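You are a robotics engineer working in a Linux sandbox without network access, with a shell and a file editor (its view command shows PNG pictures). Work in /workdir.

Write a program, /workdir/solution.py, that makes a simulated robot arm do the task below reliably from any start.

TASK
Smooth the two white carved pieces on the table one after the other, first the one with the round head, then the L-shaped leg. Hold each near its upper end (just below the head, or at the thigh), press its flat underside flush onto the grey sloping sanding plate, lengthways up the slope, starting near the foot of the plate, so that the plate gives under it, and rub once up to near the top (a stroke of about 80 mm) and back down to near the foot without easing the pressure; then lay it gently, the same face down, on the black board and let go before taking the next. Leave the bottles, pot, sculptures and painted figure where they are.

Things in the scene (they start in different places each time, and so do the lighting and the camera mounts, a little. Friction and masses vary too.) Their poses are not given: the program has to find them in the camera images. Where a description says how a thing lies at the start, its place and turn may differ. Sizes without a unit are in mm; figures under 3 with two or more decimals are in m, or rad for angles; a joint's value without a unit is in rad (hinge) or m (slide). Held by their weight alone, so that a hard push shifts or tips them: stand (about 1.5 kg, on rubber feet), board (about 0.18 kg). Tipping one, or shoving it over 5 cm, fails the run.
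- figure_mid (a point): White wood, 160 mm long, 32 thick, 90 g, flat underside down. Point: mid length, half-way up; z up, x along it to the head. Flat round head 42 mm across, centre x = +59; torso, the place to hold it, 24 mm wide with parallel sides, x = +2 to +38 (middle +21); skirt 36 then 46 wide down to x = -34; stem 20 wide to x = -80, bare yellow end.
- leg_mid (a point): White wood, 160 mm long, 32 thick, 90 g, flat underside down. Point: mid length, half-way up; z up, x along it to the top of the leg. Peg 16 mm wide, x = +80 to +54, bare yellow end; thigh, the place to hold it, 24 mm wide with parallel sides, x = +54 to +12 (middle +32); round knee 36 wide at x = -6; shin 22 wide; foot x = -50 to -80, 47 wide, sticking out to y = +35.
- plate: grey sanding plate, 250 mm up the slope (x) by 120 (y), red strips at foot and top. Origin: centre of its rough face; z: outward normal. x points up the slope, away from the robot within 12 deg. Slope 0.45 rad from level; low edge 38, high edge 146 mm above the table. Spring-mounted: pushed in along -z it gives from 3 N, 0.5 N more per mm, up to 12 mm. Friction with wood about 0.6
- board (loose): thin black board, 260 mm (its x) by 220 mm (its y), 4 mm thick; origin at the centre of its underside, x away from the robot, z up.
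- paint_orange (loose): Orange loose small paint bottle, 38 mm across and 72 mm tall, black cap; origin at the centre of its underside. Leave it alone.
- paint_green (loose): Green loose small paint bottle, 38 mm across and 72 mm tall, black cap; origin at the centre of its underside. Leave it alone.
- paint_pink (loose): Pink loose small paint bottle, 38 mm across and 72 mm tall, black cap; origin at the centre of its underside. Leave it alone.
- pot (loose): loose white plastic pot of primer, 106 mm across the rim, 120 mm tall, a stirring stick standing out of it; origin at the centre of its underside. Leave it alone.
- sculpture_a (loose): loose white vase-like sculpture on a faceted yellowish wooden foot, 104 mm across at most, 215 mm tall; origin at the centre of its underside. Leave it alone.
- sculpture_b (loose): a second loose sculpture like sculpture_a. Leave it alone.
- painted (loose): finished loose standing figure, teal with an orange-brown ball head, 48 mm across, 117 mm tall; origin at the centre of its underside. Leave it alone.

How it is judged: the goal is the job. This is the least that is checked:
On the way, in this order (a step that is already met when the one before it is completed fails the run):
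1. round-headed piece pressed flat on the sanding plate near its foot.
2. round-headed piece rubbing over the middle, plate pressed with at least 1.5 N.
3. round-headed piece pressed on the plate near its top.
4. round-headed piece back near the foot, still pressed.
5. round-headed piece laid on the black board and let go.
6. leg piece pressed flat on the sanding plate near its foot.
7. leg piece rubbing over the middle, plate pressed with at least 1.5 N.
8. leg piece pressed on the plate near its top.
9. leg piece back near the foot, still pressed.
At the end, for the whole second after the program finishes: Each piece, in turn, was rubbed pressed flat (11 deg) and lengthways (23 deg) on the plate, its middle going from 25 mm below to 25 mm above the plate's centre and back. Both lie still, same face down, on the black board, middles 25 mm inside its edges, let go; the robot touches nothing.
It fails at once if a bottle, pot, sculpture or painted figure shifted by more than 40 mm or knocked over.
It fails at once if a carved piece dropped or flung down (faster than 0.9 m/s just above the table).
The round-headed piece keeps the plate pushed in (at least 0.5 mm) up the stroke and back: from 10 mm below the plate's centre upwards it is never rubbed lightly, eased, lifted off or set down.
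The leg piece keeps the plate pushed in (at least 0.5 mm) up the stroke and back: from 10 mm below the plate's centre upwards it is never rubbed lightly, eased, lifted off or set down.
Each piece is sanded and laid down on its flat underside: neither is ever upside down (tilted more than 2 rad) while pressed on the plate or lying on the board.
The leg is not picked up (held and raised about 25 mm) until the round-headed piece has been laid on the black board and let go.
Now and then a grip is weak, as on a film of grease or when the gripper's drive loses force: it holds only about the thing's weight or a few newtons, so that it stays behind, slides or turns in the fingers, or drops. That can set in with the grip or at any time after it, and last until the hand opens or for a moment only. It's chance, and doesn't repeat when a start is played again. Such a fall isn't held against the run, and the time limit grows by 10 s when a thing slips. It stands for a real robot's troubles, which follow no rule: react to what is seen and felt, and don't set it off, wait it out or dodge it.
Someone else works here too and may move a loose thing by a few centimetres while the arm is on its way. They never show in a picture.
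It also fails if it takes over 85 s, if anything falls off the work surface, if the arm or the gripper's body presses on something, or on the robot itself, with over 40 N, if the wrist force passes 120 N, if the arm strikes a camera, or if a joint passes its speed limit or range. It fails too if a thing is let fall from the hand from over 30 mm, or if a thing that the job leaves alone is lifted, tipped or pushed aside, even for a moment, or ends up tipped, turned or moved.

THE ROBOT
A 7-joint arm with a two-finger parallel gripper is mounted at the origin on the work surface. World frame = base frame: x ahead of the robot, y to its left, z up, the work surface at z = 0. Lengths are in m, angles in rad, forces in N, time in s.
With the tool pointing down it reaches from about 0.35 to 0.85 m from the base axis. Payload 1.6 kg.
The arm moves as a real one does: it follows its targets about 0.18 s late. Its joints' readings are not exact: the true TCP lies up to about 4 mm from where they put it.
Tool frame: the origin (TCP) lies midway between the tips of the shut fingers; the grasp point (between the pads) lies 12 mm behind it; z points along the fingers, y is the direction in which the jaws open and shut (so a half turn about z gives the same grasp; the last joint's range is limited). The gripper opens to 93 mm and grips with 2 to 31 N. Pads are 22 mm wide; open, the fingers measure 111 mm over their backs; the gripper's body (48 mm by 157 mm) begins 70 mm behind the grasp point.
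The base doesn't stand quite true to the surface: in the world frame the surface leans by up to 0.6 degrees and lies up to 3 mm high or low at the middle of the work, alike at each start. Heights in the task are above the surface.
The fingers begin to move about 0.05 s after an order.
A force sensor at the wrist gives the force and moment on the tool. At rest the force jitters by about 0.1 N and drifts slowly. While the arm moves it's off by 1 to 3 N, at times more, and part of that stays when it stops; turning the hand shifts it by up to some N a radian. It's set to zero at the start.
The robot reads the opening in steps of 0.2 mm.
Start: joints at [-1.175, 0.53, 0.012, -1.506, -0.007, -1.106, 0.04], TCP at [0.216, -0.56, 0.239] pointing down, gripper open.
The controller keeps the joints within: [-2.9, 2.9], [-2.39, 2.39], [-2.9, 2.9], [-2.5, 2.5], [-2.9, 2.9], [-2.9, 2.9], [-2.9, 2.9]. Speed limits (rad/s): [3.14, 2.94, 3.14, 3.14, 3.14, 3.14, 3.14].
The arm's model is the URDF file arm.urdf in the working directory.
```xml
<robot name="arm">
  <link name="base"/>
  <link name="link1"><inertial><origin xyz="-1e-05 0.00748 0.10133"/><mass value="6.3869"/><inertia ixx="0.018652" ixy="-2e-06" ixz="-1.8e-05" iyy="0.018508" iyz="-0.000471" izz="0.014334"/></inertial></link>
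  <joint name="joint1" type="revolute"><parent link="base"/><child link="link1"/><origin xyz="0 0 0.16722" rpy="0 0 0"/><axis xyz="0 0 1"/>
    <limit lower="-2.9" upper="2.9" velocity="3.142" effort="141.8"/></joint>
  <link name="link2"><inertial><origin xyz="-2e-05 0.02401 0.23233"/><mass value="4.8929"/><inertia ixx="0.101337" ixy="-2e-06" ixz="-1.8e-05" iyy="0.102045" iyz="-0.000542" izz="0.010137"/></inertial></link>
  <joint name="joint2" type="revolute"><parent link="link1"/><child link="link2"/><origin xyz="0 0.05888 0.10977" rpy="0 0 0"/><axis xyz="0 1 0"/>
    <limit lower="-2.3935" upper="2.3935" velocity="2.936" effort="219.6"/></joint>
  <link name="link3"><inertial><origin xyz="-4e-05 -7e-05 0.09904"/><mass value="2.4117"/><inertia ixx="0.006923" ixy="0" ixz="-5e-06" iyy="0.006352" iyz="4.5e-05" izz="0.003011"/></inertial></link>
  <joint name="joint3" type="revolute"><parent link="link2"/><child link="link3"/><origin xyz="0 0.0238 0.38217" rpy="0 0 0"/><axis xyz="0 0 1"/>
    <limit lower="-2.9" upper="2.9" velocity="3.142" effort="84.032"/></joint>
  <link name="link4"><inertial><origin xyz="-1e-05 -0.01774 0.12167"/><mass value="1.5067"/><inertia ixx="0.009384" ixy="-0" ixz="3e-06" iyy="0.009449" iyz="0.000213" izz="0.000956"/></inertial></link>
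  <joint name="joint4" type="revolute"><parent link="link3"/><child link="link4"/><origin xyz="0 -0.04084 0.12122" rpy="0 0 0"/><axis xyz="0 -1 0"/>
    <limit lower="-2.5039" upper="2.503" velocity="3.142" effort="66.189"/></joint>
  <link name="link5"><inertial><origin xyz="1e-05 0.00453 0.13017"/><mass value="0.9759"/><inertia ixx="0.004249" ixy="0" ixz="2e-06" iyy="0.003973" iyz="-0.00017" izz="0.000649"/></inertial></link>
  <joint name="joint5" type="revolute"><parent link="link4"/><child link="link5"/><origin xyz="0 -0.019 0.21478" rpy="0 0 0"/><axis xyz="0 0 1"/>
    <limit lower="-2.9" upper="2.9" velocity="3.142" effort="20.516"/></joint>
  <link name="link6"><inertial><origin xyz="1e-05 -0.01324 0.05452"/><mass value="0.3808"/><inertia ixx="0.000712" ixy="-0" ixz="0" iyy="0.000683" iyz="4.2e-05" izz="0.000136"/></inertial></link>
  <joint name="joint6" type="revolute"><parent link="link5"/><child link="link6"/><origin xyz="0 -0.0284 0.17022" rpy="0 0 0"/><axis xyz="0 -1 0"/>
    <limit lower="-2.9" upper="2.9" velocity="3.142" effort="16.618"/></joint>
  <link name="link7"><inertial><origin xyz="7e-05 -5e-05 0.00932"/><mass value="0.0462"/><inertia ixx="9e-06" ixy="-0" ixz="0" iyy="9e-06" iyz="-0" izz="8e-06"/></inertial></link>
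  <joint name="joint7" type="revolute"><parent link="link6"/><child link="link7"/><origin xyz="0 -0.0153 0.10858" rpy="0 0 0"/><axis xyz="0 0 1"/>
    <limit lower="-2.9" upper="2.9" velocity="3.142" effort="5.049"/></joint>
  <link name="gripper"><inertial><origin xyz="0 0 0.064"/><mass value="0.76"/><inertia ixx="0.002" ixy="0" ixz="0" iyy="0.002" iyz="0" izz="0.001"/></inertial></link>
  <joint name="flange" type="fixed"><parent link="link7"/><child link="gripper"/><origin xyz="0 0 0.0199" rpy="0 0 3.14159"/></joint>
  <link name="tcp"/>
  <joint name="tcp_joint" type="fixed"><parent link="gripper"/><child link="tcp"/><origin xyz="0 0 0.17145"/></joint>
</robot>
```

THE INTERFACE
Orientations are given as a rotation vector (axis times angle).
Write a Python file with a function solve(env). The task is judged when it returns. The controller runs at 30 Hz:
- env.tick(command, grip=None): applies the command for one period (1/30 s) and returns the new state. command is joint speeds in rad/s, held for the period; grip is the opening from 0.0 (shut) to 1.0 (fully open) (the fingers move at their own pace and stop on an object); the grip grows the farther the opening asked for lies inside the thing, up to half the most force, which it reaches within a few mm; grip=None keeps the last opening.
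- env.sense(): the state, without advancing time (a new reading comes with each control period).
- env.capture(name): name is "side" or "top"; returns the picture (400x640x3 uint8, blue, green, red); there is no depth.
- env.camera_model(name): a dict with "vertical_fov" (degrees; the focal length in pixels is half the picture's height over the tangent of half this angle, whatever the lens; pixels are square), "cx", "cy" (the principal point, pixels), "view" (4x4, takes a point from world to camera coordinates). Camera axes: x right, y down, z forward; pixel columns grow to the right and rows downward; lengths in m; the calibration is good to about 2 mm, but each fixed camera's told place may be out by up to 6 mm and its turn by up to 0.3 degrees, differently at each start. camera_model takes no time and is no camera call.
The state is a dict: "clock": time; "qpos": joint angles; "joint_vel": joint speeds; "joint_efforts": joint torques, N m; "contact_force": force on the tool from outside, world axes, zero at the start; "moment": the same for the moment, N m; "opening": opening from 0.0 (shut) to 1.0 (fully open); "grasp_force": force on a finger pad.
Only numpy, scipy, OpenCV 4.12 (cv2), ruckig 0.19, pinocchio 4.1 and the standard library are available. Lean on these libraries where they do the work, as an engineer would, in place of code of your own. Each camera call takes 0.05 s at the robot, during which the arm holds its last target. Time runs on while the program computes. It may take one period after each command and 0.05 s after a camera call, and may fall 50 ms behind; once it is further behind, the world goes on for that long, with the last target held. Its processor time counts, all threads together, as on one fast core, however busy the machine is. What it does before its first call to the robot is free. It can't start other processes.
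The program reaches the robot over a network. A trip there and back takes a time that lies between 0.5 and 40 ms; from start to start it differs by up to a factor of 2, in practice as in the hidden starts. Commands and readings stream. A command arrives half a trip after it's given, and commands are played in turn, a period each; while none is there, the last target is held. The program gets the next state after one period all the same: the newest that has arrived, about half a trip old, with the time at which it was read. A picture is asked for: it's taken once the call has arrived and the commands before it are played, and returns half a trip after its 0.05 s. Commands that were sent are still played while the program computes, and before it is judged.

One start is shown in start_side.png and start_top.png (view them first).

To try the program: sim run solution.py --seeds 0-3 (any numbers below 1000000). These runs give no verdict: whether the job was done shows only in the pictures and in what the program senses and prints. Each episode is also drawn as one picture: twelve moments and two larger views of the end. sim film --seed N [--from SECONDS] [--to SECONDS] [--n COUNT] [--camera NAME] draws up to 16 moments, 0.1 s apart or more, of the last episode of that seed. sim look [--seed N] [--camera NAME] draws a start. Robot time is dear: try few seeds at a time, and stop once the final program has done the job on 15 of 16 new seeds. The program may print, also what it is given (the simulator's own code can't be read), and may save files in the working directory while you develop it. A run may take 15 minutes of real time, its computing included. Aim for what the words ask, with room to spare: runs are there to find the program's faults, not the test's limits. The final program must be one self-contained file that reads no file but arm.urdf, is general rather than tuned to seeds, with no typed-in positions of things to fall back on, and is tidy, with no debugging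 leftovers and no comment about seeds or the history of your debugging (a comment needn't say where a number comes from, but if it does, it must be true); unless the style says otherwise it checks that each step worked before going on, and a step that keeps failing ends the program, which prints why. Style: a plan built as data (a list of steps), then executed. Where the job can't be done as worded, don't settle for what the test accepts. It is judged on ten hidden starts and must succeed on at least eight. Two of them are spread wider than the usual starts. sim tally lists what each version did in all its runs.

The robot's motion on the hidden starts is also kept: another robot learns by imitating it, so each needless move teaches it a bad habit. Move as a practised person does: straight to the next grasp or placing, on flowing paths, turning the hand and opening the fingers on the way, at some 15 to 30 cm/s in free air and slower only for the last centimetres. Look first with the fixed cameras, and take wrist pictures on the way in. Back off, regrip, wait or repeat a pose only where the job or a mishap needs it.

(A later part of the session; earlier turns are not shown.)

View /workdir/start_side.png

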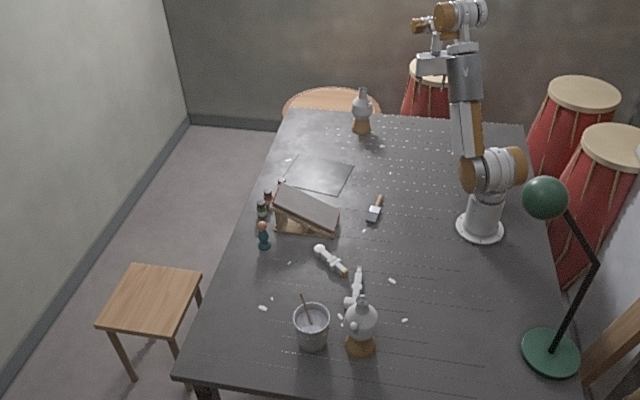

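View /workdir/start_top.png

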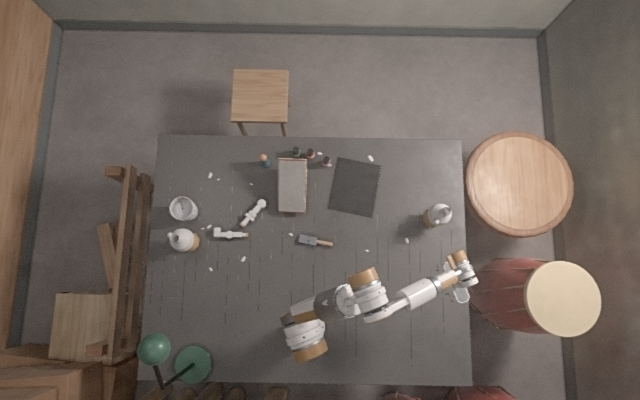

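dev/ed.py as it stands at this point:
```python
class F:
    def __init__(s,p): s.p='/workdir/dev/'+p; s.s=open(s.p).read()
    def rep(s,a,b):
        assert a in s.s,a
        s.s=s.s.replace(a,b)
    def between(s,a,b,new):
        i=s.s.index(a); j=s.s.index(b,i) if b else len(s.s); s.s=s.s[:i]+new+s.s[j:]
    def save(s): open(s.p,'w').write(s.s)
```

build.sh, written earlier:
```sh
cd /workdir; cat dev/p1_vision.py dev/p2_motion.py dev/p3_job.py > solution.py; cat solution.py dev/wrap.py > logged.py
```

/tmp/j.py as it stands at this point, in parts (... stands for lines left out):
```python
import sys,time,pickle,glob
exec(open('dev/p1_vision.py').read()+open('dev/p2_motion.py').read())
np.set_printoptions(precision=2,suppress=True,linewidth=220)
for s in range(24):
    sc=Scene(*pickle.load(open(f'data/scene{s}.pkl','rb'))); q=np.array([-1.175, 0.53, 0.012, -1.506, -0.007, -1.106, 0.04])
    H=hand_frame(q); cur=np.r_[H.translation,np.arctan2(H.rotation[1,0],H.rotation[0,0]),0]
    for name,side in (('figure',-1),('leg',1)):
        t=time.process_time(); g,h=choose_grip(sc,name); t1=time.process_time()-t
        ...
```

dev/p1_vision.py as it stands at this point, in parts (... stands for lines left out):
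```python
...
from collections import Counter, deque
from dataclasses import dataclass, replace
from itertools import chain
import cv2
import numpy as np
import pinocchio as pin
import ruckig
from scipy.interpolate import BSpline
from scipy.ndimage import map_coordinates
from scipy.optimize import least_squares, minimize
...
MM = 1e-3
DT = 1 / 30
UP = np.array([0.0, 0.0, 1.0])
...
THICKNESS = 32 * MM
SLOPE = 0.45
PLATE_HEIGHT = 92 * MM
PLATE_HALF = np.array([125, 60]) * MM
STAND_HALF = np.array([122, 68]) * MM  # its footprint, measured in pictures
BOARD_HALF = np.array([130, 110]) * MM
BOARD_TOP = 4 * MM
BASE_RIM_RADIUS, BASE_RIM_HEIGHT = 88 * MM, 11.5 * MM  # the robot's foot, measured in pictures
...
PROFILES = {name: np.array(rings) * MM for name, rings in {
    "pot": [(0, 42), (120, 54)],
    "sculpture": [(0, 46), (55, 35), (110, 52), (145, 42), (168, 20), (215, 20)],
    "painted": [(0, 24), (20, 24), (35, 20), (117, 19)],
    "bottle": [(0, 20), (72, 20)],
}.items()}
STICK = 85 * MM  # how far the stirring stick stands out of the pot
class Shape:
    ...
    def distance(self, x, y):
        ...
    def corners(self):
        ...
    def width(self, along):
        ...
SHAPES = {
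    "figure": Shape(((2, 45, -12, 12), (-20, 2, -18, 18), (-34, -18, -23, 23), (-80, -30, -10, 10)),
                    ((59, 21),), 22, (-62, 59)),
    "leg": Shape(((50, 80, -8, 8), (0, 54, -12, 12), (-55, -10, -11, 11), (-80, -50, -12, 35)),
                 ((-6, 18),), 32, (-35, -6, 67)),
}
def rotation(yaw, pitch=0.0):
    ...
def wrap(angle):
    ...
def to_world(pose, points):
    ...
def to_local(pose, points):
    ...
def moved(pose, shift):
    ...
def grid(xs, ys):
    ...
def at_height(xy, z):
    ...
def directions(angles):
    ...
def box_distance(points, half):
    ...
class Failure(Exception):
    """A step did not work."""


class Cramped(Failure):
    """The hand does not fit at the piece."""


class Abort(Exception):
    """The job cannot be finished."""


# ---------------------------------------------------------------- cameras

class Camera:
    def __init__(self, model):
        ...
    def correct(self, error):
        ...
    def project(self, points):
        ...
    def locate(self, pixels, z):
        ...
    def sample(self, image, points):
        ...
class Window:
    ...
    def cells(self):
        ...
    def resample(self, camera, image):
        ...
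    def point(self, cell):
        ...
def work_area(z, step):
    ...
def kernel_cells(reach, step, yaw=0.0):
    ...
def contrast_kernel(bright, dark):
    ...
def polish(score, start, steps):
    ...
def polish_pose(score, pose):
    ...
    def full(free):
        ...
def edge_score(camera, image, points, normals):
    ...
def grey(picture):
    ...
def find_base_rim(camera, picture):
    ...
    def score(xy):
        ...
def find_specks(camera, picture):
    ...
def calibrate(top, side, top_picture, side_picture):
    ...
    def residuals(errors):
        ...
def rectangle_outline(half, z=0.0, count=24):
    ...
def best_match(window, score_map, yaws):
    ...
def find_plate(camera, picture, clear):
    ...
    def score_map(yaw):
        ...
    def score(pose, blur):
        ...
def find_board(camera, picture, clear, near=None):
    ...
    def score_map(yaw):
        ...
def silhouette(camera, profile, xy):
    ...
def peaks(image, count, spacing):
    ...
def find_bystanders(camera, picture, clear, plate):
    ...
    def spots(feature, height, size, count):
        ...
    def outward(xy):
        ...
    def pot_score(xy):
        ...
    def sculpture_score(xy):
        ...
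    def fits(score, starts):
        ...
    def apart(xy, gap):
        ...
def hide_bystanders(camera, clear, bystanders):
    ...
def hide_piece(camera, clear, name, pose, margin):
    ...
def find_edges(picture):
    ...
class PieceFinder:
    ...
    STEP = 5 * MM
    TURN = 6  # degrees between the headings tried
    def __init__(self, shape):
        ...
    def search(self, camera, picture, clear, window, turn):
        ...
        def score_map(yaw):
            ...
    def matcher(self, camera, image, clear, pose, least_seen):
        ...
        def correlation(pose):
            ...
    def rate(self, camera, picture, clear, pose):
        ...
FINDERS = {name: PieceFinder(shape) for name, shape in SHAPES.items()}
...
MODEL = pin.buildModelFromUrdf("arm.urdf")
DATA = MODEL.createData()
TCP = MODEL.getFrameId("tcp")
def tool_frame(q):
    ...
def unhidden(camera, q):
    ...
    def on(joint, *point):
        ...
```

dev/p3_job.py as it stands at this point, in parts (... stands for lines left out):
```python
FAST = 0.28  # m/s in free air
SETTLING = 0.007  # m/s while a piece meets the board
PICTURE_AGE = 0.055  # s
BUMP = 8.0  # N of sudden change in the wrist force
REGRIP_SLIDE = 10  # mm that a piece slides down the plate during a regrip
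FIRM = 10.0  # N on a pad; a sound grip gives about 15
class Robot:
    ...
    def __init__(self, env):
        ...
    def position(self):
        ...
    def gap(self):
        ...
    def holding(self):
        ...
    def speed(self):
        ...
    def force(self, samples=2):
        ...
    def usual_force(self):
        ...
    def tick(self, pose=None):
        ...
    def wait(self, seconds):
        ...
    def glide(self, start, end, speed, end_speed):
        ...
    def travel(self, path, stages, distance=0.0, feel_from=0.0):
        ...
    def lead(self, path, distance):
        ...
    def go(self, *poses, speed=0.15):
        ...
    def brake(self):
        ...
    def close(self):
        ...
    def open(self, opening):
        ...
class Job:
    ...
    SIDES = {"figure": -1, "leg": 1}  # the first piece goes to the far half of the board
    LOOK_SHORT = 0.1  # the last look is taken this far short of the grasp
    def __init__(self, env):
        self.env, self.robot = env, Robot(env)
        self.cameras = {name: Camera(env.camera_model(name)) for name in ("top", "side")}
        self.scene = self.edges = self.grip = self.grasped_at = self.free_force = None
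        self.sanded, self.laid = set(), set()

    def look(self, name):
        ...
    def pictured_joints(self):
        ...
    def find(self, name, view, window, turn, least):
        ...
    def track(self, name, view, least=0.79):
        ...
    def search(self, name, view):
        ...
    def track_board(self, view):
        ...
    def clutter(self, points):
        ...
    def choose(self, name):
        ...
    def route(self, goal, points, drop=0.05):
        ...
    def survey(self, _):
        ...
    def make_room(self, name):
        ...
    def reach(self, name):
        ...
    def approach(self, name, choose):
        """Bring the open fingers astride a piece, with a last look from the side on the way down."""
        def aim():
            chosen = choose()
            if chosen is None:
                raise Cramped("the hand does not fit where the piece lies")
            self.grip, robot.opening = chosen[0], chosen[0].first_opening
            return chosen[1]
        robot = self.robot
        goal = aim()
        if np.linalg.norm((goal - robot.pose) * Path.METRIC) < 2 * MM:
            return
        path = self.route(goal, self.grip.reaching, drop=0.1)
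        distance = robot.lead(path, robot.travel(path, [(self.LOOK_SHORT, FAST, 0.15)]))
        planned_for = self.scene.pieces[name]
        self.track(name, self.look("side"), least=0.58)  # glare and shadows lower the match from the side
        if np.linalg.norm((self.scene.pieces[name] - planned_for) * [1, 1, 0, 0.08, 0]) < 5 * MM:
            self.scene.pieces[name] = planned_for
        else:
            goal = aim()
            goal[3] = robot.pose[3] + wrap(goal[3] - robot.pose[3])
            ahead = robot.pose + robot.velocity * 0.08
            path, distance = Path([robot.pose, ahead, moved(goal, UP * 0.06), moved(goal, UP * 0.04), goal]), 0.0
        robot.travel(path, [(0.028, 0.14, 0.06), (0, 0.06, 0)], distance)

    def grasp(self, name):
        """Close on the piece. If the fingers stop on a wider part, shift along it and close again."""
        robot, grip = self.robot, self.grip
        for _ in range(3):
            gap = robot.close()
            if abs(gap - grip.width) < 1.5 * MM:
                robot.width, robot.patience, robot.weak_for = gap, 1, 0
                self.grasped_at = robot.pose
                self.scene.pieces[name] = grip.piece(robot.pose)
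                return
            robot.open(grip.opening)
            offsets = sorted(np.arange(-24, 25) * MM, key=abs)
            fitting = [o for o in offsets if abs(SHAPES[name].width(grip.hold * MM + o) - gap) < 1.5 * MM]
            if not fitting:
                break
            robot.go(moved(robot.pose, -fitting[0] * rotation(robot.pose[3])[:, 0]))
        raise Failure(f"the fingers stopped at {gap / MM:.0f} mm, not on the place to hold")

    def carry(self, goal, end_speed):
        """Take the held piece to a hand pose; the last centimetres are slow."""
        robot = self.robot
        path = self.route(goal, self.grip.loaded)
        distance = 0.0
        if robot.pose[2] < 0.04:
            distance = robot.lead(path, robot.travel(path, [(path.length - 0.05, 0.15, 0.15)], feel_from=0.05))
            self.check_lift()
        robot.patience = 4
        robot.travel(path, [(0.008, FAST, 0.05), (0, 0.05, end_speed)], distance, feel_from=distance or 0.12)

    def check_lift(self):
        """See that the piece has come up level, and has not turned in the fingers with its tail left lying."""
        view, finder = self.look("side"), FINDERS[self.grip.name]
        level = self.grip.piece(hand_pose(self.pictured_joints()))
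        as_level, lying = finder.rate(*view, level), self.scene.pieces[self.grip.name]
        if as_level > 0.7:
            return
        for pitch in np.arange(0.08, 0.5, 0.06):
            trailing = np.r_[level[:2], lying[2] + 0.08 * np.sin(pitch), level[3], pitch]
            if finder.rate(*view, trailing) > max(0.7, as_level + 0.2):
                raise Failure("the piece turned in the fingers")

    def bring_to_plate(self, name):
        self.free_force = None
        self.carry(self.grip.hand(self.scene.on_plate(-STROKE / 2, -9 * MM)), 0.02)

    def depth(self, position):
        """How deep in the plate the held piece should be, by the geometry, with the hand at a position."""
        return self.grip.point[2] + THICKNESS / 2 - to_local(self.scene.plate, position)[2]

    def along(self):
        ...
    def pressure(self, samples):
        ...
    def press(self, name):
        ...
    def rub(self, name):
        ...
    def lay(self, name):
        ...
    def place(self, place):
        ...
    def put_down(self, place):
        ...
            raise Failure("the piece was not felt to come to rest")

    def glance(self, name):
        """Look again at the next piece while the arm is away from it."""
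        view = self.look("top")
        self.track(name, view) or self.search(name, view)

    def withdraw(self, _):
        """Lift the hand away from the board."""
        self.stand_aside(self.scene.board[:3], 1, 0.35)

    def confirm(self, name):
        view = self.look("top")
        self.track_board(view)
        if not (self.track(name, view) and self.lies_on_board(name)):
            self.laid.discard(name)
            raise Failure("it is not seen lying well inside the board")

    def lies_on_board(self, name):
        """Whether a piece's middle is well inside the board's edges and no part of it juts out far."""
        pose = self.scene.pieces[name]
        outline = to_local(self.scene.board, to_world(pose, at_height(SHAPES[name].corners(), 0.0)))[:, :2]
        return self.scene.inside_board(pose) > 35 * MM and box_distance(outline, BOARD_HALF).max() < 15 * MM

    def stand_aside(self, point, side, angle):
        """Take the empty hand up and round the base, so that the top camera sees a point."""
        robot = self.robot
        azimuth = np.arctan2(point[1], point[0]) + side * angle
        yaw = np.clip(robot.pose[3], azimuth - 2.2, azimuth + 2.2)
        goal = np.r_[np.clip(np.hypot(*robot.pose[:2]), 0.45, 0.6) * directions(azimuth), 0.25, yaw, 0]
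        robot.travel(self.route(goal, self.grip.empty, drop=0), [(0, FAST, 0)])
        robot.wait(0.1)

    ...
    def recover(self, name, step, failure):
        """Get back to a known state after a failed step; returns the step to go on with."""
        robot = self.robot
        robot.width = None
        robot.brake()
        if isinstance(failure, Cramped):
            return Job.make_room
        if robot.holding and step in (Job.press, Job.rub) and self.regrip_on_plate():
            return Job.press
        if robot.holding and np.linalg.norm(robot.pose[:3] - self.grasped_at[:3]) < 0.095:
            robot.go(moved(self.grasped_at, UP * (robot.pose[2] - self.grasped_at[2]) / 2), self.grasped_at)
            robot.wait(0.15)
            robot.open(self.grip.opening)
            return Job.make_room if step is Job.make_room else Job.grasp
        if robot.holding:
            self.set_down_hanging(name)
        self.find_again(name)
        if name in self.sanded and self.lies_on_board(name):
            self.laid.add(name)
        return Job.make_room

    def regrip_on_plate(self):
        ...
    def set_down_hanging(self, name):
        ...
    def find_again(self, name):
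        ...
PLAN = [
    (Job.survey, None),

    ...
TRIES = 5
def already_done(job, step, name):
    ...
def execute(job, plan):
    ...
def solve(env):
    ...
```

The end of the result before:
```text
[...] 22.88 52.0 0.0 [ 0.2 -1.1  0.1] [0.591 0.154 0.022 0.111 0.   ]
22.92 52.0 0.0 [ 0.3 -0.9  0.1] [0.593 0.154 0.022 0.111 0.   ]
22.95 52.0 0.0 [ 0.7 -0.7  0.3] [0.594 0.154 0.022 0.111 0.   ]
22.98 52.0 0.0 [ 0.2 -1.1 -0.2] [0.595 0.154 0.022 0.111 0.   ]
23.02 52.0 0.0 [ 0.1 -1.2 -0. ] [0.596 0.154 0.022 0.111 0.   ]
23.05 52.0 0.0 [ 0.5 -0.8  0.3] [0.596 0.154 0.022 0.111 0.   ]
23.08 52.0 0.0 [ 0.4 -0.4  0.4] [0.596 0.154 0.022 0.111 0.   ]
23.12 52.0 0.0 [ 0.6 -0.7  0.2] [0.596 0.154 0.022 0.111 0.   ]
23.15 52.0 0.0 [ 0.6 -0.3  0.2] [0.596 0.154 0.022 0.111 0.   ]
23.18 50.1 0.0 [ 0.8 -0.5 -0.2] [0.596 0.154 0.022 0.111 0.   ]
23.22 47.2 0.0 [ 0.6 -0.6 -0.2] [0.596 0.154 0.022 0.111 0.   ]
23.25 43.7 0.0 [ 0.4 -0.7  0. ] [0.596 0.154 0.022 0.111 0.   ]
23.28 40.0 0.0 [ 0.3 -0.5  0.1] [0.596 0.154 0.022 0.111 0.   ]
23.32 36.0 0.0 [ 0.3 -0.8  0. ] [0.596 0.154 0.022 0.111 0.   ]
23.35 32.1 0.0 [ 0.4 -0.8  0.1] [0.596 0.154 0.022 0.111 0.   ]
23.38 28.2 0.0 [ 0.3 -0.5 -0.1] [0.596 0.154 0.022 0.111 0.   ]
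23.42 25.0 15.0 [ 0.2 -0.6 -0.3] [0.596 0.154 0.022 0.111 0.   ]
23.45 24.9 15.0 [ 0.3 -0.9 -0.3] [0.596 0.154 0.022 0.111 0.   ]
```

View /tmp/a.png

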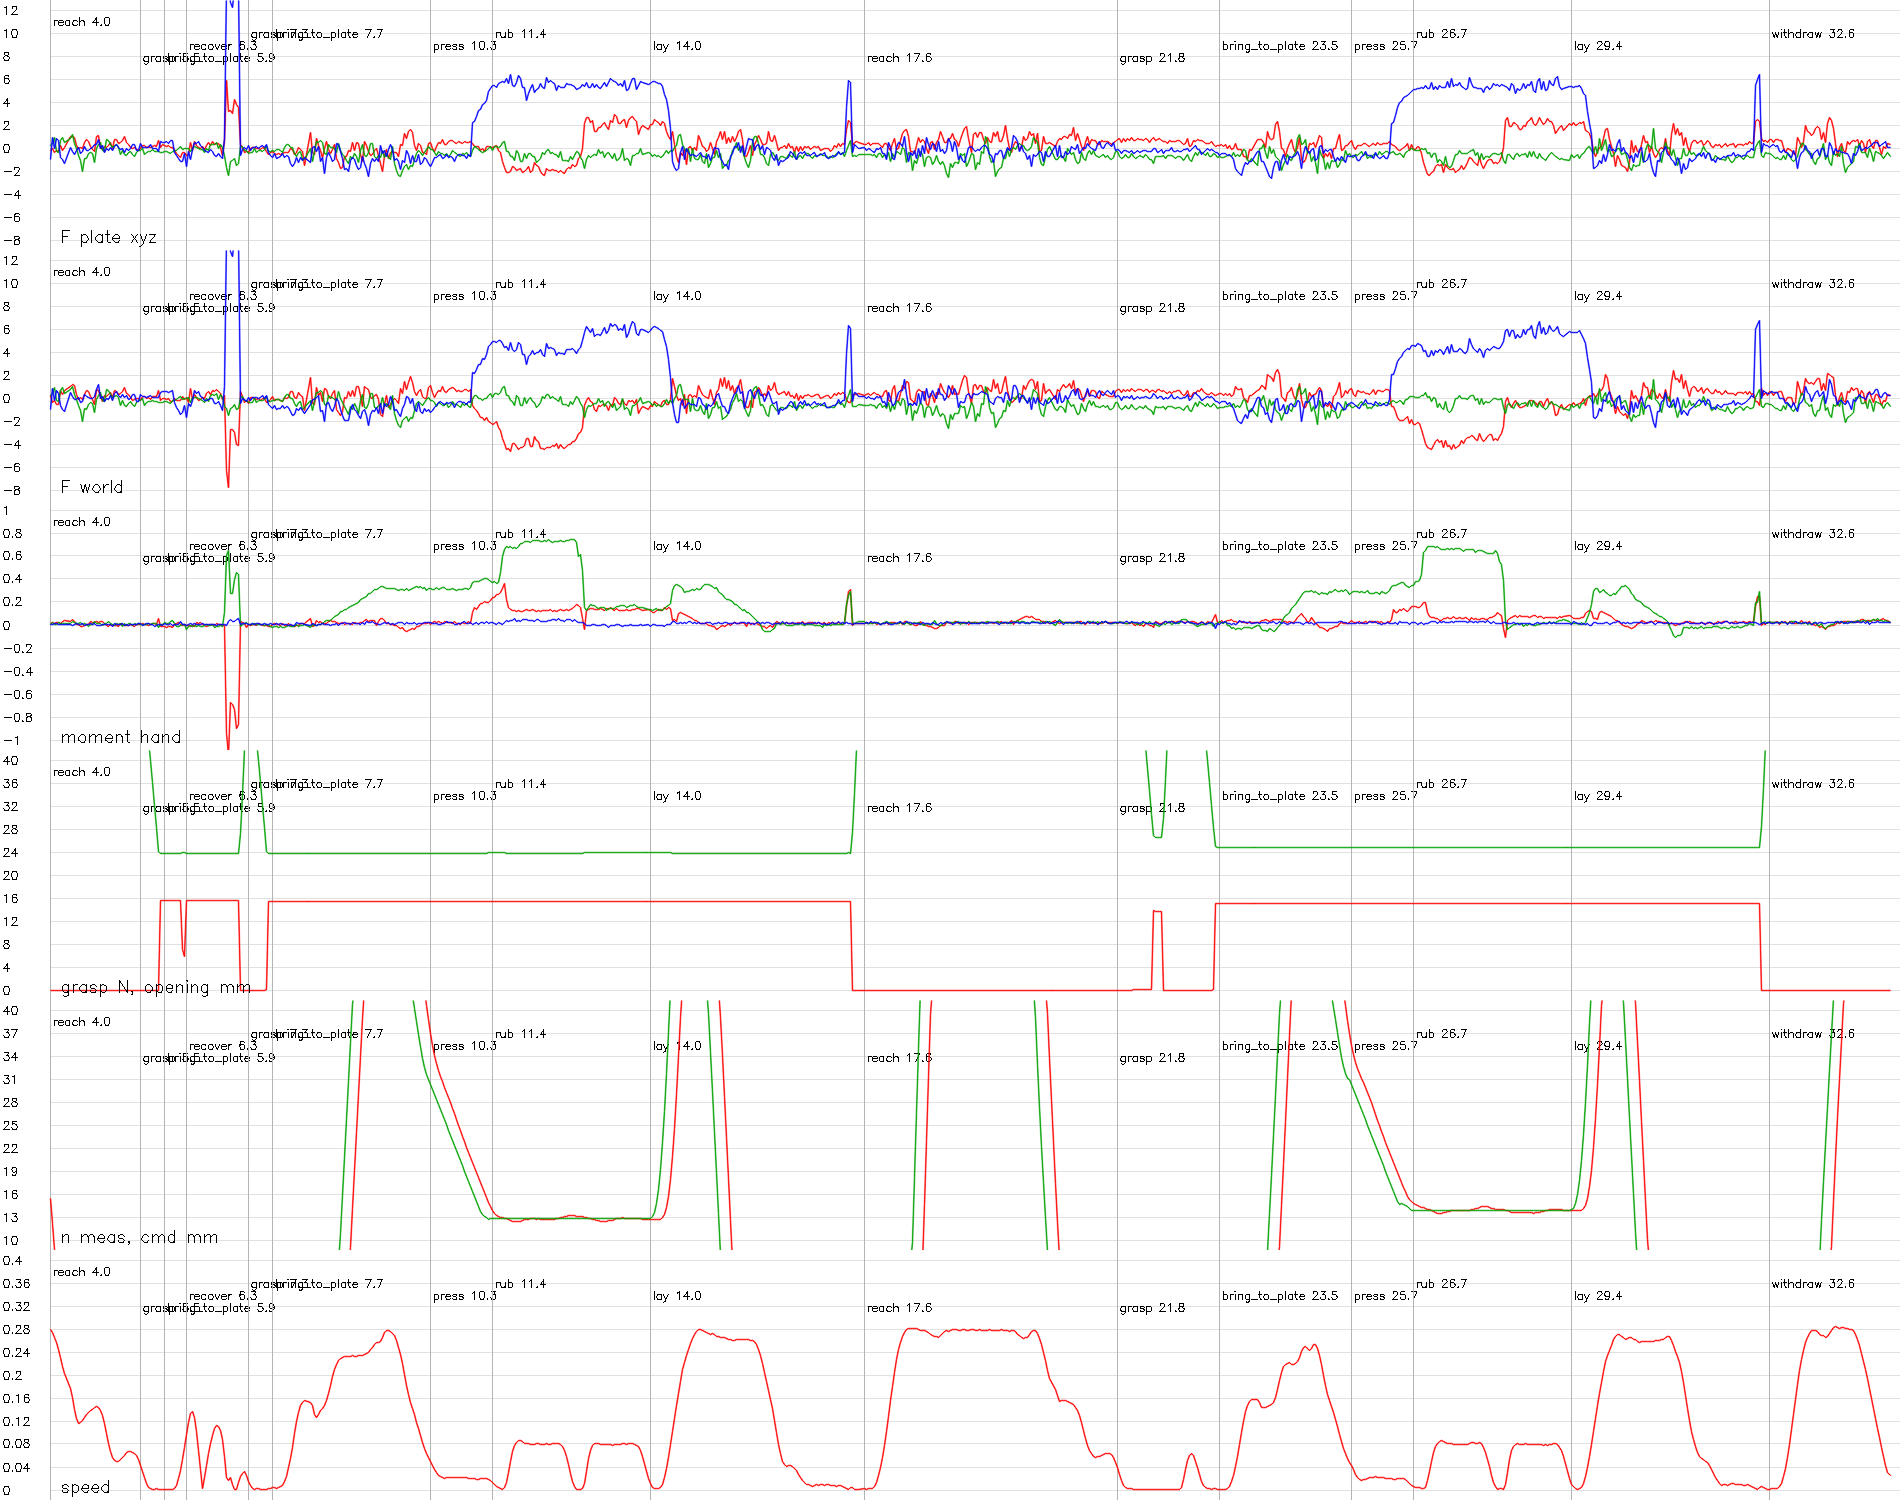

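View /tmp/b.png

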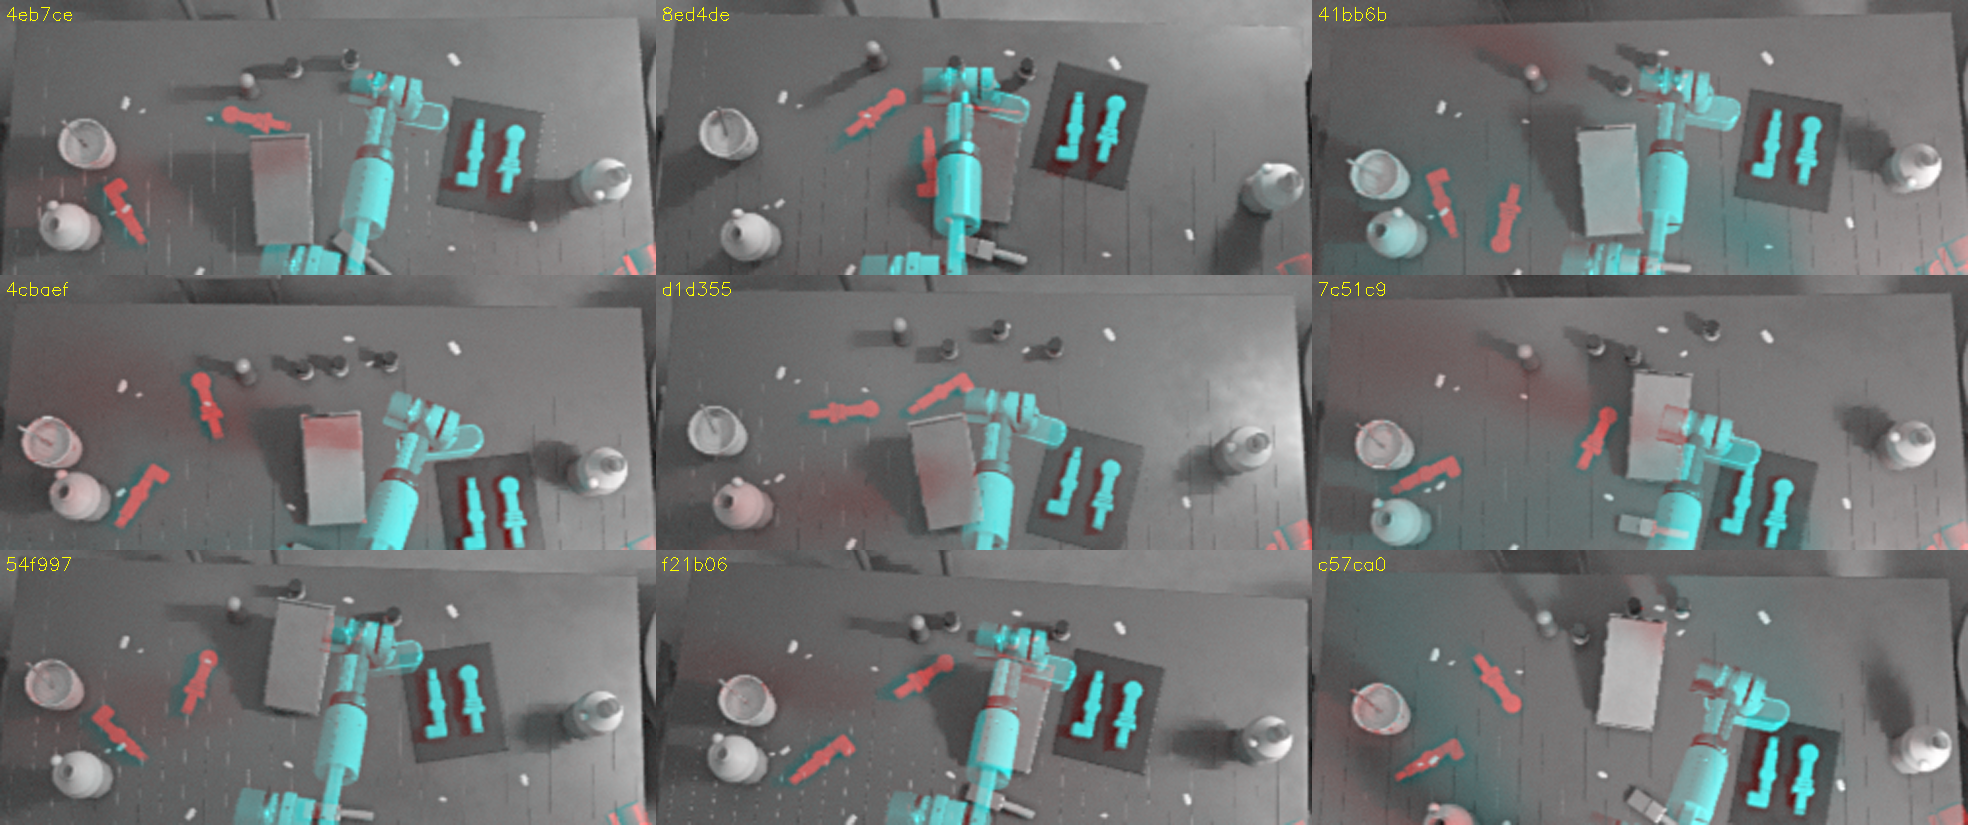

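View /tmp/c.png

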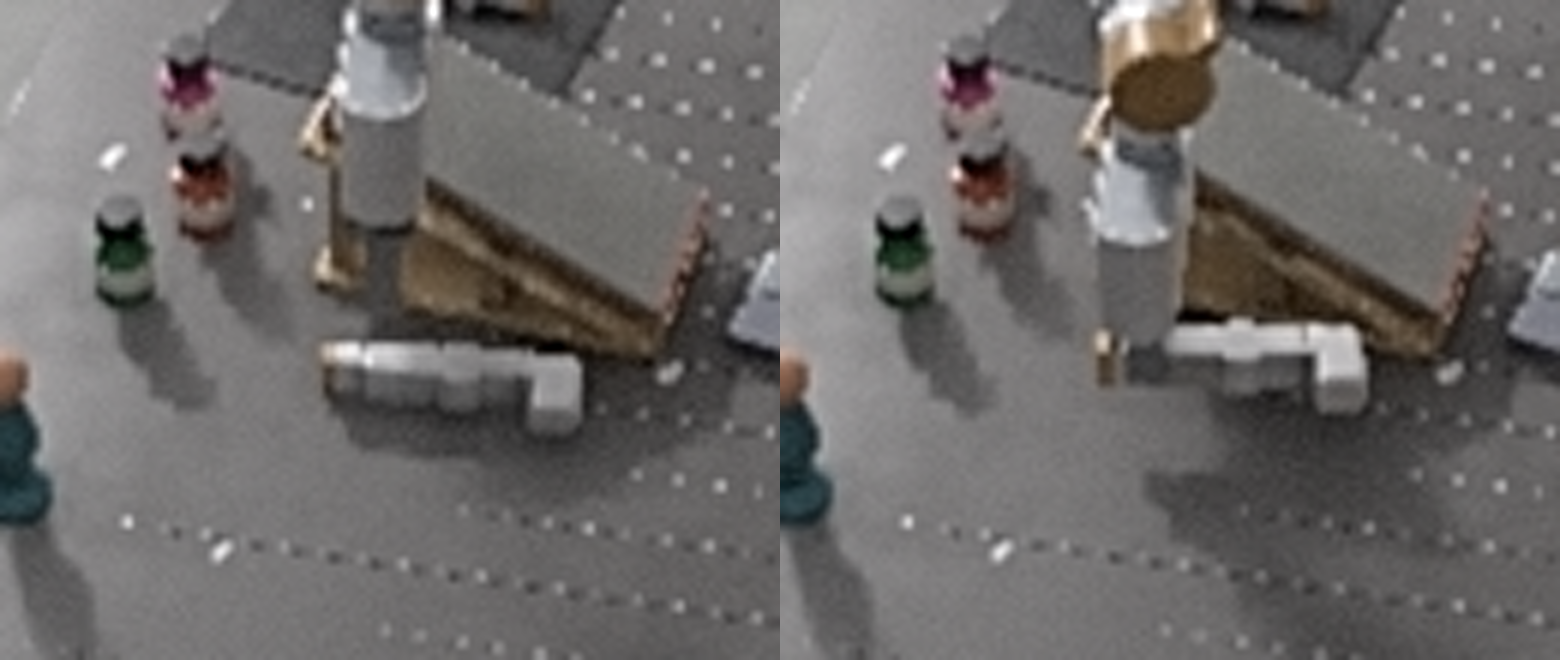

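```bash
cd /workdir; python3 - <<'E'
import sys; sys.path.insert(0,'dev')
from ed import F
f=F('p1_vision.py')
f.rep('''class Abort(''','''class Misheld(Failure):
    """The piece is seen to sit wrongly in the fingers."""


class Abort(''')
f.save()
f=F('p3_job.py')
f.between("    def grasp(","    def carry(",'''    def grasp(self, name):
        """Close on the piece. If the fingers stop too soon, close again, which squares a skewed piece;
        if they are on a wider part of it, shift along first."""
        robot, grip, shape = self.robot, self.grip, SHAPES[name]
        gap = np.inf
        for _ in range(4):
            before, gap = gap, robot.close()
            if abs(gap - grip.width) < 1.5 * MM:
                robot.width, robot.patience, robot.weak_for = gap, 1, 0
                self.grasped_at = robot.pose
                self.scene.pieces[name] = grip.piece(robot.pose)
                return
            robot.open(grip.opening)
            if grip.width < gap < min(grip.width + 5 * MM, before - 0.4 * MM):
                continue
            offsets = sorted(np.arange(-20, 21) * MM, key=abs)
            fitting = [shift for shift in offsets if abs(shape.width(grip.hold * MM + shift) - gap) < 1.5 * MM]
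            if not fitting:
                break
            robot.go(moved(robot.pose, -fitting[0] * rotation(robot.pose[3])[:, 0]))
        raise Failure(f"the fingers stopped at {gap / MM:.0f} mm, not on the place to hold")

''')
f.between("    def check_lift(","    def bring_to_plate",'''    def check_lift(self):
        """See that the piece has come up as meant: not with its tail left lying, nor held too far along."""
        name, view = self.grip.name, self.look("side")
        meant = self.grip.piece(hand_pose(self.pictured_joints()))
        as_meant = FINDERS[name].rate(*view, meant)
        if as_meant > 0.7 or self.misheld[name] >= 2:
            return
        lying = self.scene.pieces[name][2]
        turned = [np.r_[meant[:2], lying + 0.08 * np.sin(pitch), meant[3], pitch] for pitch in np.arange(0.08, 0.5, 0.06)]
        shifted = [moved(meant, shift * MM * rotation(meant[3])[:, 0]) for shift in (-30, -24, -18, -12, 12)]
        if any(FINDERS[name].rate(*view, pose) > max(0.7, as_meant + 0.2) for pose in turned + shifted):
            self.misheld[name] += 1
            raise Misheld("the piece has turned or slid in the fingers")

''')
f.rep("self.sanded, self.laid = set(), set()","self.sanded, self.laid, self.misheld = set(), set(), Counter()")
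f.rep("self.grasped_at = self.free_force = None","self.grasped_at = self.free_force = self.last_view = None")
f.between("    def withdraw(","    def stand_aside",'''    def withdraw(self, _):
        """Lift the hand away from the board and look at it."""
        self.stand_aside(self.scene.board[:3], 1, 0.35)
        self.last_view = self.look("top")
        self.track_board(self.last_view)

    def confirm(self, name):
        if not (self.track(name, self.last_view) and self.scene.inside_board(self.scene.pieces[name]) > 35 * MM):
            self.laid.discard(name)
            raise Failure("it is not seen lying well inside the board")

    def in_place(self, name):
        """Whether a piece lies lengthways on one half of the board."""
        pose = self.scene.pieces[name]
        x, y, _ = to_local(self.scene.board, pose[:3])
        return abs(x) < 45 * MM and 25 * MM < abs(y) < 70 * MM and abs(wrap(pose[3] - self.scene.board[3])) < 0.25

''')
f.rep("self.lies_on_board(name)","self.in_place(name)")
f.between("            robot.go(moved(self.grasped_at","        if robot.holding:\n            self.set_down",'''            rise = max(robot.pose[2] - self.grasped_at[2], 5 * MM)
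            robot.go(moved(self.grasped_at, UP * (rise + 5 * MM) / 2), moved(self.grasped_at, UP * 5 * MM), speed=0.1)
            robot.wait(0.1)
            robot.open(self.grip.opening)
            if not isinstance(failure, Misheld) and step is not Job.make_room:
                robot.go(self.grasped_at)
                return Job.grasp
''')
f.rep('''        if np.linalg.norm((goal - robot.pose) * Path.METRIC) < 2 * MM:
            return
''','''        if np.linalg.norm((goal - robot.pose) * Path.METRIC) < 2 * MM:
            return
''')
f.rep("if not isinstance(failure, Misheld) and step is not Job.make_room:\n                robot.go(self.grasped_at)\n                return Job.grasp","if not isinstance(failure, Misheld):\n                robot.go(self.grasped_at)\n                return Job.make_room if step is Job.make_room else Job.grasp")
f.rep('''        view = self.look("top")
        self.track(name, view) or self.search(name, view)
''','''        self.track(name, self.look("top"))
''')
f.save()
f=F('inject.py'); f.s+='''
BLIND=0
_t=Job.track
def _track(self,name,view,least=.79):
    global BLIND
    if least<.7 and BLIND: BLIND-=1; return False
    return _t(self,name,view,least)
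Job.track=_track
'''; f.save()
E
sh dev/build.sh
inj(){ cat logged.py dev/inject.py > inj.py; echo "$2" >> inj.py; sim run inj.py --seeds $1 | grep -v "^1 run"; }
inj 65 "FAULTS=[('lay',2,0.6,999,23.9,0)]"
inj 3 "FAULTS=[('bring_to_plate',2,1.0,999,23.9,0)];BLIND=1"
inj 7 "FAULTS=[('rub',1,0.7,20,45,0),('lay',2,0.5,999,23.9,1)]"
```

```text
seed 65: ran (34.92 s, 0.52 s of it while the program computed)
  peaks (forces smoothed over 0.04 s; joint_speed as a share of its limit): {'wrist_N': 6.32, 'joint_speed': 0.47}; upsets: ['figure was moved 23 mm at 3.9 s']
  printed:
    inject lay 2 28.8
    both pieces are sanded and lie on the board
    LOG 8ed4de | T0.96/284 T0.85/126 S0.95/21 r0.93 T0.86/0 S0.77/1 r0.29 r-0.18 r-0.17 r-0.13 r-0.06 r0.01 r0.08 r0.15 r0.50 r0.67 r0.67 r0.60 r0.25 T0.96/3 T0.96/0 T0.96/16 T0.96/0 T0.96/0 | rub F 4.8..7.0 n 14.3 stroke 80; rub F 5.2..7.0 n 14.0 stroke 80 | weak 0 [] | inside [65, 75]
seed 65 drawn, picture: /workdir/pics/film_114_65.png
seed 3: ran (44.04 s, 0.72 s of it while the program computed)
  peaks (forces smoothed over 0.04 s; joint_speed as a share of its limit): {'wrist_N': 51.11, 'joint_speed': 0.57}; upsets: ['figure was moved 25 mm at 3.5 s']
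  printed:
    5.2 s, reach figure: the hand bumped into something
    inject bring_to_plate 2 23.8
    24.1 s, bring_to_plate leg: the grip went weak
      while setting it down: the hand bumped into something
    26.8 s, bring_to_plate leg: the hand bumped into something
    both pieces are sanded and lie on the board
    LOG 012205 | T0.95/304 T0.96/210 S0.95/24 S0.95/0 r0.83 T0.97/0 S0.96/1 r0.92 T0.95/5 T0.94/216 S0.95/1 r0.94 T0.95/0 T0.95/0 T0.96/4 T0.95/0 T0.96/0 | rub F 5.5..7.1 n 15.8 stroke 79; rub F 5.5..6.8 n 15.6 stroke 79 | weak 5 [('bring_to_plate', 23.93, 9.3), ('bring_to_plate', 23.96, 8.2), ('bring_to_plate', 23.99, 8.0), ('bring_to_plate', 24.02, 7.9)] | inside [63, 72]
seed 3 drawn, picture: /workdir/pics/film_115_3.png
seed 7: ran (47.18 s, 0.84 s of it while the program computed)
  peaks (forces smoothed over 0.04 s; joint_speed as a share of its limit): {'wrist_N': 5.96, 'joint_speed': 0.59}
  printed:
    inject rub 1 10.7
    10.9 s, rub figure: the pressure was lost during the stroke
    inject lay 2 41.6
    both pieces are sanded and lie on the board
    LOG 4c9dd9 | T0.96/299 T0.96/407 S0.91/2 r0.89 T0.50/149 T0.95/328 S0.95/0 r0.92 T0.95/1 S0.95/1 r0.91 T0.95/1 T0.95/0 T0.96/2 T0.95/0 T0.96/0 | rub F 0.7..7.3 n 15.6 stroke 49; rub F 5.5..6.9 n 17.7 stroke 79; rub F 5.0..6.8 n 16.0 stroke 80 | weak 5 [('rub', 10.8, 0.0), ('rub', 10.83, 0.0), ('rub', 10.87, 0.0), ('rub', 10.9, 0.0)] | inside [67, 69]
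seed 7 drawn, picture: /workdir/pics/film_116_7.png
```

```bash
cd /workdir; python3 - <<'E'
import pickle,cv2,numpy as np
d=pickle.load(open('/workdir/data/run_8ed4de.pkl','rb')); last=0
for l in d['log']:
    s=l[3]
    if l[0]=='grasp' and s['clock']>15 and s['grasp_force']>1: print(round(s['clock'],2),round(s['opening']*93,1),round(s['grasp_force'],1),s['contact_force'].round(1),s['moment'].round(2),l[1].round(3))
d=pickle.load(open('/workdir/data/run_012205.pkl','rb'))
for l in d['log'][::2]:
    s=l[3]
    if 23.8<s['clock']<29: print(l[0],round(s['clock'],2),round(s['opening']*93,1),round(s['grasp_force'],1),s['contact_force'].round(1),l[1].round(3))
E
sim film --seed 3 --from 24 --to 28.5 --n 12
```

View /workdir/pics/part_3_3.png

```text
20.55 26.8 13.8 [ 1.  -1.3  0.3] [-0.01 -0.02  0.01] [0.581 0.153 0.022 0.111 0.   ]
20.58 26.5 13.7 [ 0.5 -1.1  0.3] [0.02 0.   0.03] [0.581 0.153 0.022 0.111 0.   ]
20.62 26.5 13.7 [ 0.7 -0.9  0.2] [-0.01  0.    0.02] [0.581 0.153 0.022 0.111 0.   ]
20.65 26.5 13.7 [ 0.7 -0.9  0.3] [-0.    0.    0.02] [0.581 0.153 0.022 0.111 0.   ]
20.68 26.5 13.7 [ 0.7 -0.9  0.4] [0.02 0.01 0.03] [0.581 0.153 0.022 0.111 0.   ]
21.12 26.1 14.0 [ 0.9 -1.2  0.4] [ 0.02 -0.01  0.03] [0.581 0.153 0.022 0.111 0.   ]
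21.15 26.1 14.0 [ 0.7 -1.2  0.5] [ 0.01 -0.    0.02] [0.581 0.153 0.022 0.111 0.   ]
21.18 26.1 14.0 [ 0.7 -1.   0.4] [ 0.01 -0.    0.02] [0.581 0.153 0.022 0.111 0.   ]
21.22 26.1 14.0 [ 0.6 -1.   0.5] [ 0.   -0.01  0.02] [0.581 0.153 0.022 0.111 0.   ]
22.15 24.9 15.1 [ 0.5 -0.4 -0.5] [ 0.1   0.03 -0.05] [0.595 0.154 0.022 0.111 0.   ]
22.18 24.9 15.1 [ 0.6 -0.7 -0.4] [0.04 0.03 0.  ] [0.595 0.154 0.022 0.111 0.   ]
bring_to_plate 23.82 24.0 15.3 [ 0.4  0.8 -1.1] [0.577 0.168 0.143 0.213 0.317]
bring_to_plate 23.89 24.0 15.3 [ 0.7  1.8 -0.5] [0.572 0.16  0.152 0.153 0.36 ]
bring_to_plate 23.96 24.2 8.2 [-0.5  0.4 -0.9] [0.566 0.15  0.159 0.099 0.4  ]
bring_to_plate 24.02 24.2 7.9 [ 1.1  2.  -0.9] [0.563 0.134 0.165 0.062 0.426]
recover 24.09 24.2 8.0 [-0.4  1.5 -1.7] [0.562 0.118 0.168 0.043 0.44 ]
recover 24.16 24.2 7.9 [-1.1 -0.4 -1.4] [0.561 0.11  0.169 0.033 0.447]
recover 24.23 24.2 7.8 [-0.5 -0.9 -0.8] [0.561 0.109 0.169 0.032 0.448]
recover 24.29 24.2 7.8 [-1.1 -0.8 -0.9] [0.56  0.109 0.169 0.032 0.446]
recover 24.36 24.2 7.9 [-0.4 -0.9 -1.6] [0.559 0.111 0.168 0.032 0.439]
recover 24.43 24.2 7.8 [-0.8 -0.3 -1.2] [0.555 0.114 0.167 0.032 0.423]
recover 24.49 24.2 7.9 [-0.3 -0.1 -0.7] [0.549 0.119 0.166 0.032 0.4  ]
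recover 24.56 24.2 7.8 [-0.3 -0.1 -1. ] [0.541 0.126 0.163 0.032 0.369]
recover 24.62 24.2 7.9 [-0.3 -0.3 -1.1] [0.533 0.133 0.161 0.032 0.335]
recover 24.69 24.2 7.9 [ 0.8 -1.1 -0.5] [0.525 0.141 0.159 0.032 0.301]
recover 24.76 24.2 7.9 [-0.2 -1.  -1. ] [0.516 0.148 0.156 0.032 0.267]
recover 24.82 24.2 7.9 [-0.4  0.7 -2.2] [0.508 0.155 0.154 0.032 0.233]
recover 24.89 24.2 7.9 [-0.6  0.2 -1.2] [0.5   0.163 0.151 0.032 0.198]
recover 24.96 24.2 7.9 [-1.2  0.2 -0.3] [0.491 0.17  0.149 0.032 0.164]
recover 25.02 24.2 7.9 [ 0.3  0.5 -0.7] [0.483 0.178 0.146 0.032 0.13 ]
recover 25.09 24.2 7.9 [ 0.2  0.3 -1.4] [0.475 0.185 0.144 0.032 0.096]
recover 25.16 24.2 7.9 [-0.1  0.4 -2.3] [0.467 0.191 0.142 0.032 0.066]
recover 25.23 24.2 7.9 [ 0.2  0.4 -1.9] [0.461 0.197 0.14  0.032 0.042]
recover 25.29 24.2 7.9 [ 0.3  0.5 -1. ] [0.457 0.201 0.139 0.032 0.023]
recover 25.36 24.2 7.9 [ 0.1  0.1 -1.1] [0.453 0.203 0.138 0.032 0.01 ]
recover 25.43 24.2 7.9 [-1.1  0.8 -0.9] [0.452 0.205 0.137 0.032 0.002]
recover 25.49 24.2 7.9 [-0.7 -0.2 -1.4] [0.451 0.205 0.137 0.032 0.   ]
recover 25.56 24.2 7.9 [-0.2  0.4 -1.3] [0.451 0.205 0.137 0.032 0.   ]
recover 25.62 24.0 0.5 [-0.4 -0.  -0.5] [0.451 0.205 0.137 0.032 0.   ]
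recover 25.69 24.0 2.9 [-0.7  0.3 -1. ] [0.453 0.205 0.136 0.032 0.   ]
recover 25.76 24.0 0.7 [-1.2 -0.2 -0.6] [0.457 0.206 0.134 0.032 0.   ]
recover 25.82 24.0 1.3 [-0.7 -0.1 -1.4] [0.462 0.206 0.13  0.032 0.   ]
recover 25.89 24.0 1.4 [-0.7  0.2 -0.6] [0.469 0.206 0.126 0.032 0.   ]
recover 25.96 24.0 1.4 [-0.4 -0.5 -1.8] [0.476 0.206 0.122 0.032 0.   ]
recover 26.02 24.0 1.4 [-0.2  0.5 -1.7] [0.483 0.206 0.117 0.032 0.   ]
recover 26.09 24.0 1.7 [-2.1  0.8  1.4] [0.49  0.207 0.113 0.032 0.   ]
recover 26.16 24.0 2.1 [-0.1  0.3  3.9] [0.496 0.207 0.109 0.032 0.   ]
recover 26.23 24.0 1.8 [-0.   0.4  3. ] [0.503 0.207 0.105 0.032 0.   ]
recover 26.29 24.0 1.4 [-0.5  0.4  2.1] [0.51  0.207 0.1   0.032 0.   ]
recover 26.36 24.0 2.0 [-0.6  0.   2.8] [0.516 0.207 0.096 0.032 0.   ]
recover 26.43 24.0 1.9 [-0.3 -0.2  3.2] [0.523 0.208 0.091 0.032 0.   ]
recover 26.49 24.0 1.8 [-1.  -0.1  3. ] [0.529 0.208 0.086 0.032 0.   ]
recover 26.56 24.0 26.7 [-8.7 -4.2 59.5] [0.513 0.207 0.1   0.032 0.   ]
recover 26.62 24.5 11.8 [ 5.9 -3.  27. ] [0.513 0.207 0.1   0.032 0.   ]
recover 26.69 36.2 0.0 [ 0.2  0.3 -1.3] [0.513 0.207 0.1   0.032 0.   ]
recover 26.76 47.9 0.0 [-0.9 -0.1 -0.9] [0.513 0.207 0.1   0.032 0.   ]
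recover 26.82 51.0 0.0 [-0.6 -0.1  0.2] [0.515 0.206 0.096 0.032 0.   ]
recover 26.89 51.7 0.0 [-0.1  0.3  0.5] [0.515 0.206 0.096 0.032 0.   ]
recover 26.96 51.9 0.0 [-0.2  0.1 -0. ] [0.515 0.206 0.096 0.032 0.   ]
recover 27.02 52.0 0.0 [-0.5 -0.2 -0.5] [0.515 0.203 0.097 0.032 0.   ]
recover 27.09 52.0 0.0 [-0.7  0.3 -0.6] [0.516 0.198 0.1   0.032 0.   ]
recover 27.16 52.0 0.0 [-0.8  0.2 -0.6] [0.517 0.19  0.104 0.032 0.   ]
recover 27.23 52.0 0.0 [-0.4  1.  -0.8] [0.518 0.179 0.11  0.032 0.   ]
recover 27.29 52.0 0.0 [-0.6  1.7 -1. ] [0.519 0.165 0.117 0.032 0.   ]
recover 27.36 52.0 0.0 [-0.8  1.  -0.5] [0.521 0.149 0.125 0.032 0.   ]
recover 27.43 52.0 0.0 [-0.5  0.9 -0.9] [0.523 0.133 0.134 0.032 0.   ]
recover 27.49 52.0 0.0 [-0.4 -0.1 -1. ] [0.525 0.116 0.142 0.032 0.   ]
recover 27.56 52.0 0.0 [-0.4  0.3 -2.3] [0.526 0.1   0.151 0.032 0.   ]
recover 27.62 52.0 0.0 [ 1.  -0.  -1.3] [0.528 0.083 0.159 0.032 0.   ]
recover 27.69 52.0 0.0 [-0.7 -1.6 -0.1] [0.53  0.067 0.168 0.032 0.   ]
recover 27.76 52.0 0.0 [-1.1 -0.8  0.3] [0.532 0.05  0.176 0.032 0.   ]
recover 27.82 52.0 0.0 [ 0.2  0.  -0.1] [0.533 0.034 0.185 0.032 0.   ]
recover 27.89 52.0 0.0 [-0.   0.4 -1.5] [0.535 0.017 0.193 0.032 0.   ]
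recover 27.96 52.0 0.0 [-0.1 -0.1 -0.8] [0.537 0.001 0.202 0.032 0.   ]
recover 28.02 52.0 0.0 [-0.9  0.4 -1.3] [ 0.539 -0.016  0.21   0.032  0.   ]
recover 28.09 52.0 0.0 [ 0.1 -0.4 -0.8] [ 0.54  -0.032  0.218  0.032  0.   ]
recover 28.16 52.0 0.0 [ 1.  -0.5 -1.4] [ 0.542 -0.046  0.226  0.032  0.   ]
recover 28.23 52.0 0.0 [-0.2 -0.8 -1.9] [ 0.543 -0.059  0.232  0.032  0.   ]
recover 28.29 52.0 0.0 [-1.2 -0.2  0. ] [ 0.544 -0.07   0.238  0.032  0.   ]
recover 28.36 52.0 0.0 [-0.9  0.1  0.9] [ 0.545 -0.078  0.242  0.032  0.   ]
recover 28.43 52.0 0.0 [0.5 0.  1.1] [ 0.546 -0.085  0.246  0.032  0.   ]
recover 28.49 52.0 0.0 [-0.2  0.4 -0.1] [ 0.547 -0.09   0.248  0.032  0.   ]
recover 28.56 52.0 0.0 [-0.3 -0.  -0.5] [ 0.547 -0.092  0.25   0.032  0.   ]
recover 28.62 52.0 0.0 [-0.2 -0.3 -0.4] [ 0.547 -0.093  0.25   0.032  0.   ]
recover 28.69 52.0 0.0 [-0.7  0.1  0. ] [ 0.547 -0.093  0.25   0.032  0.   ]
recover 28.76 52.0 0.0 [-0.3  0.   0. ] [ 0.547 -0.093  0.25   0.032  0.   ]
picture: /workdir/pics/part_3_3.png
```

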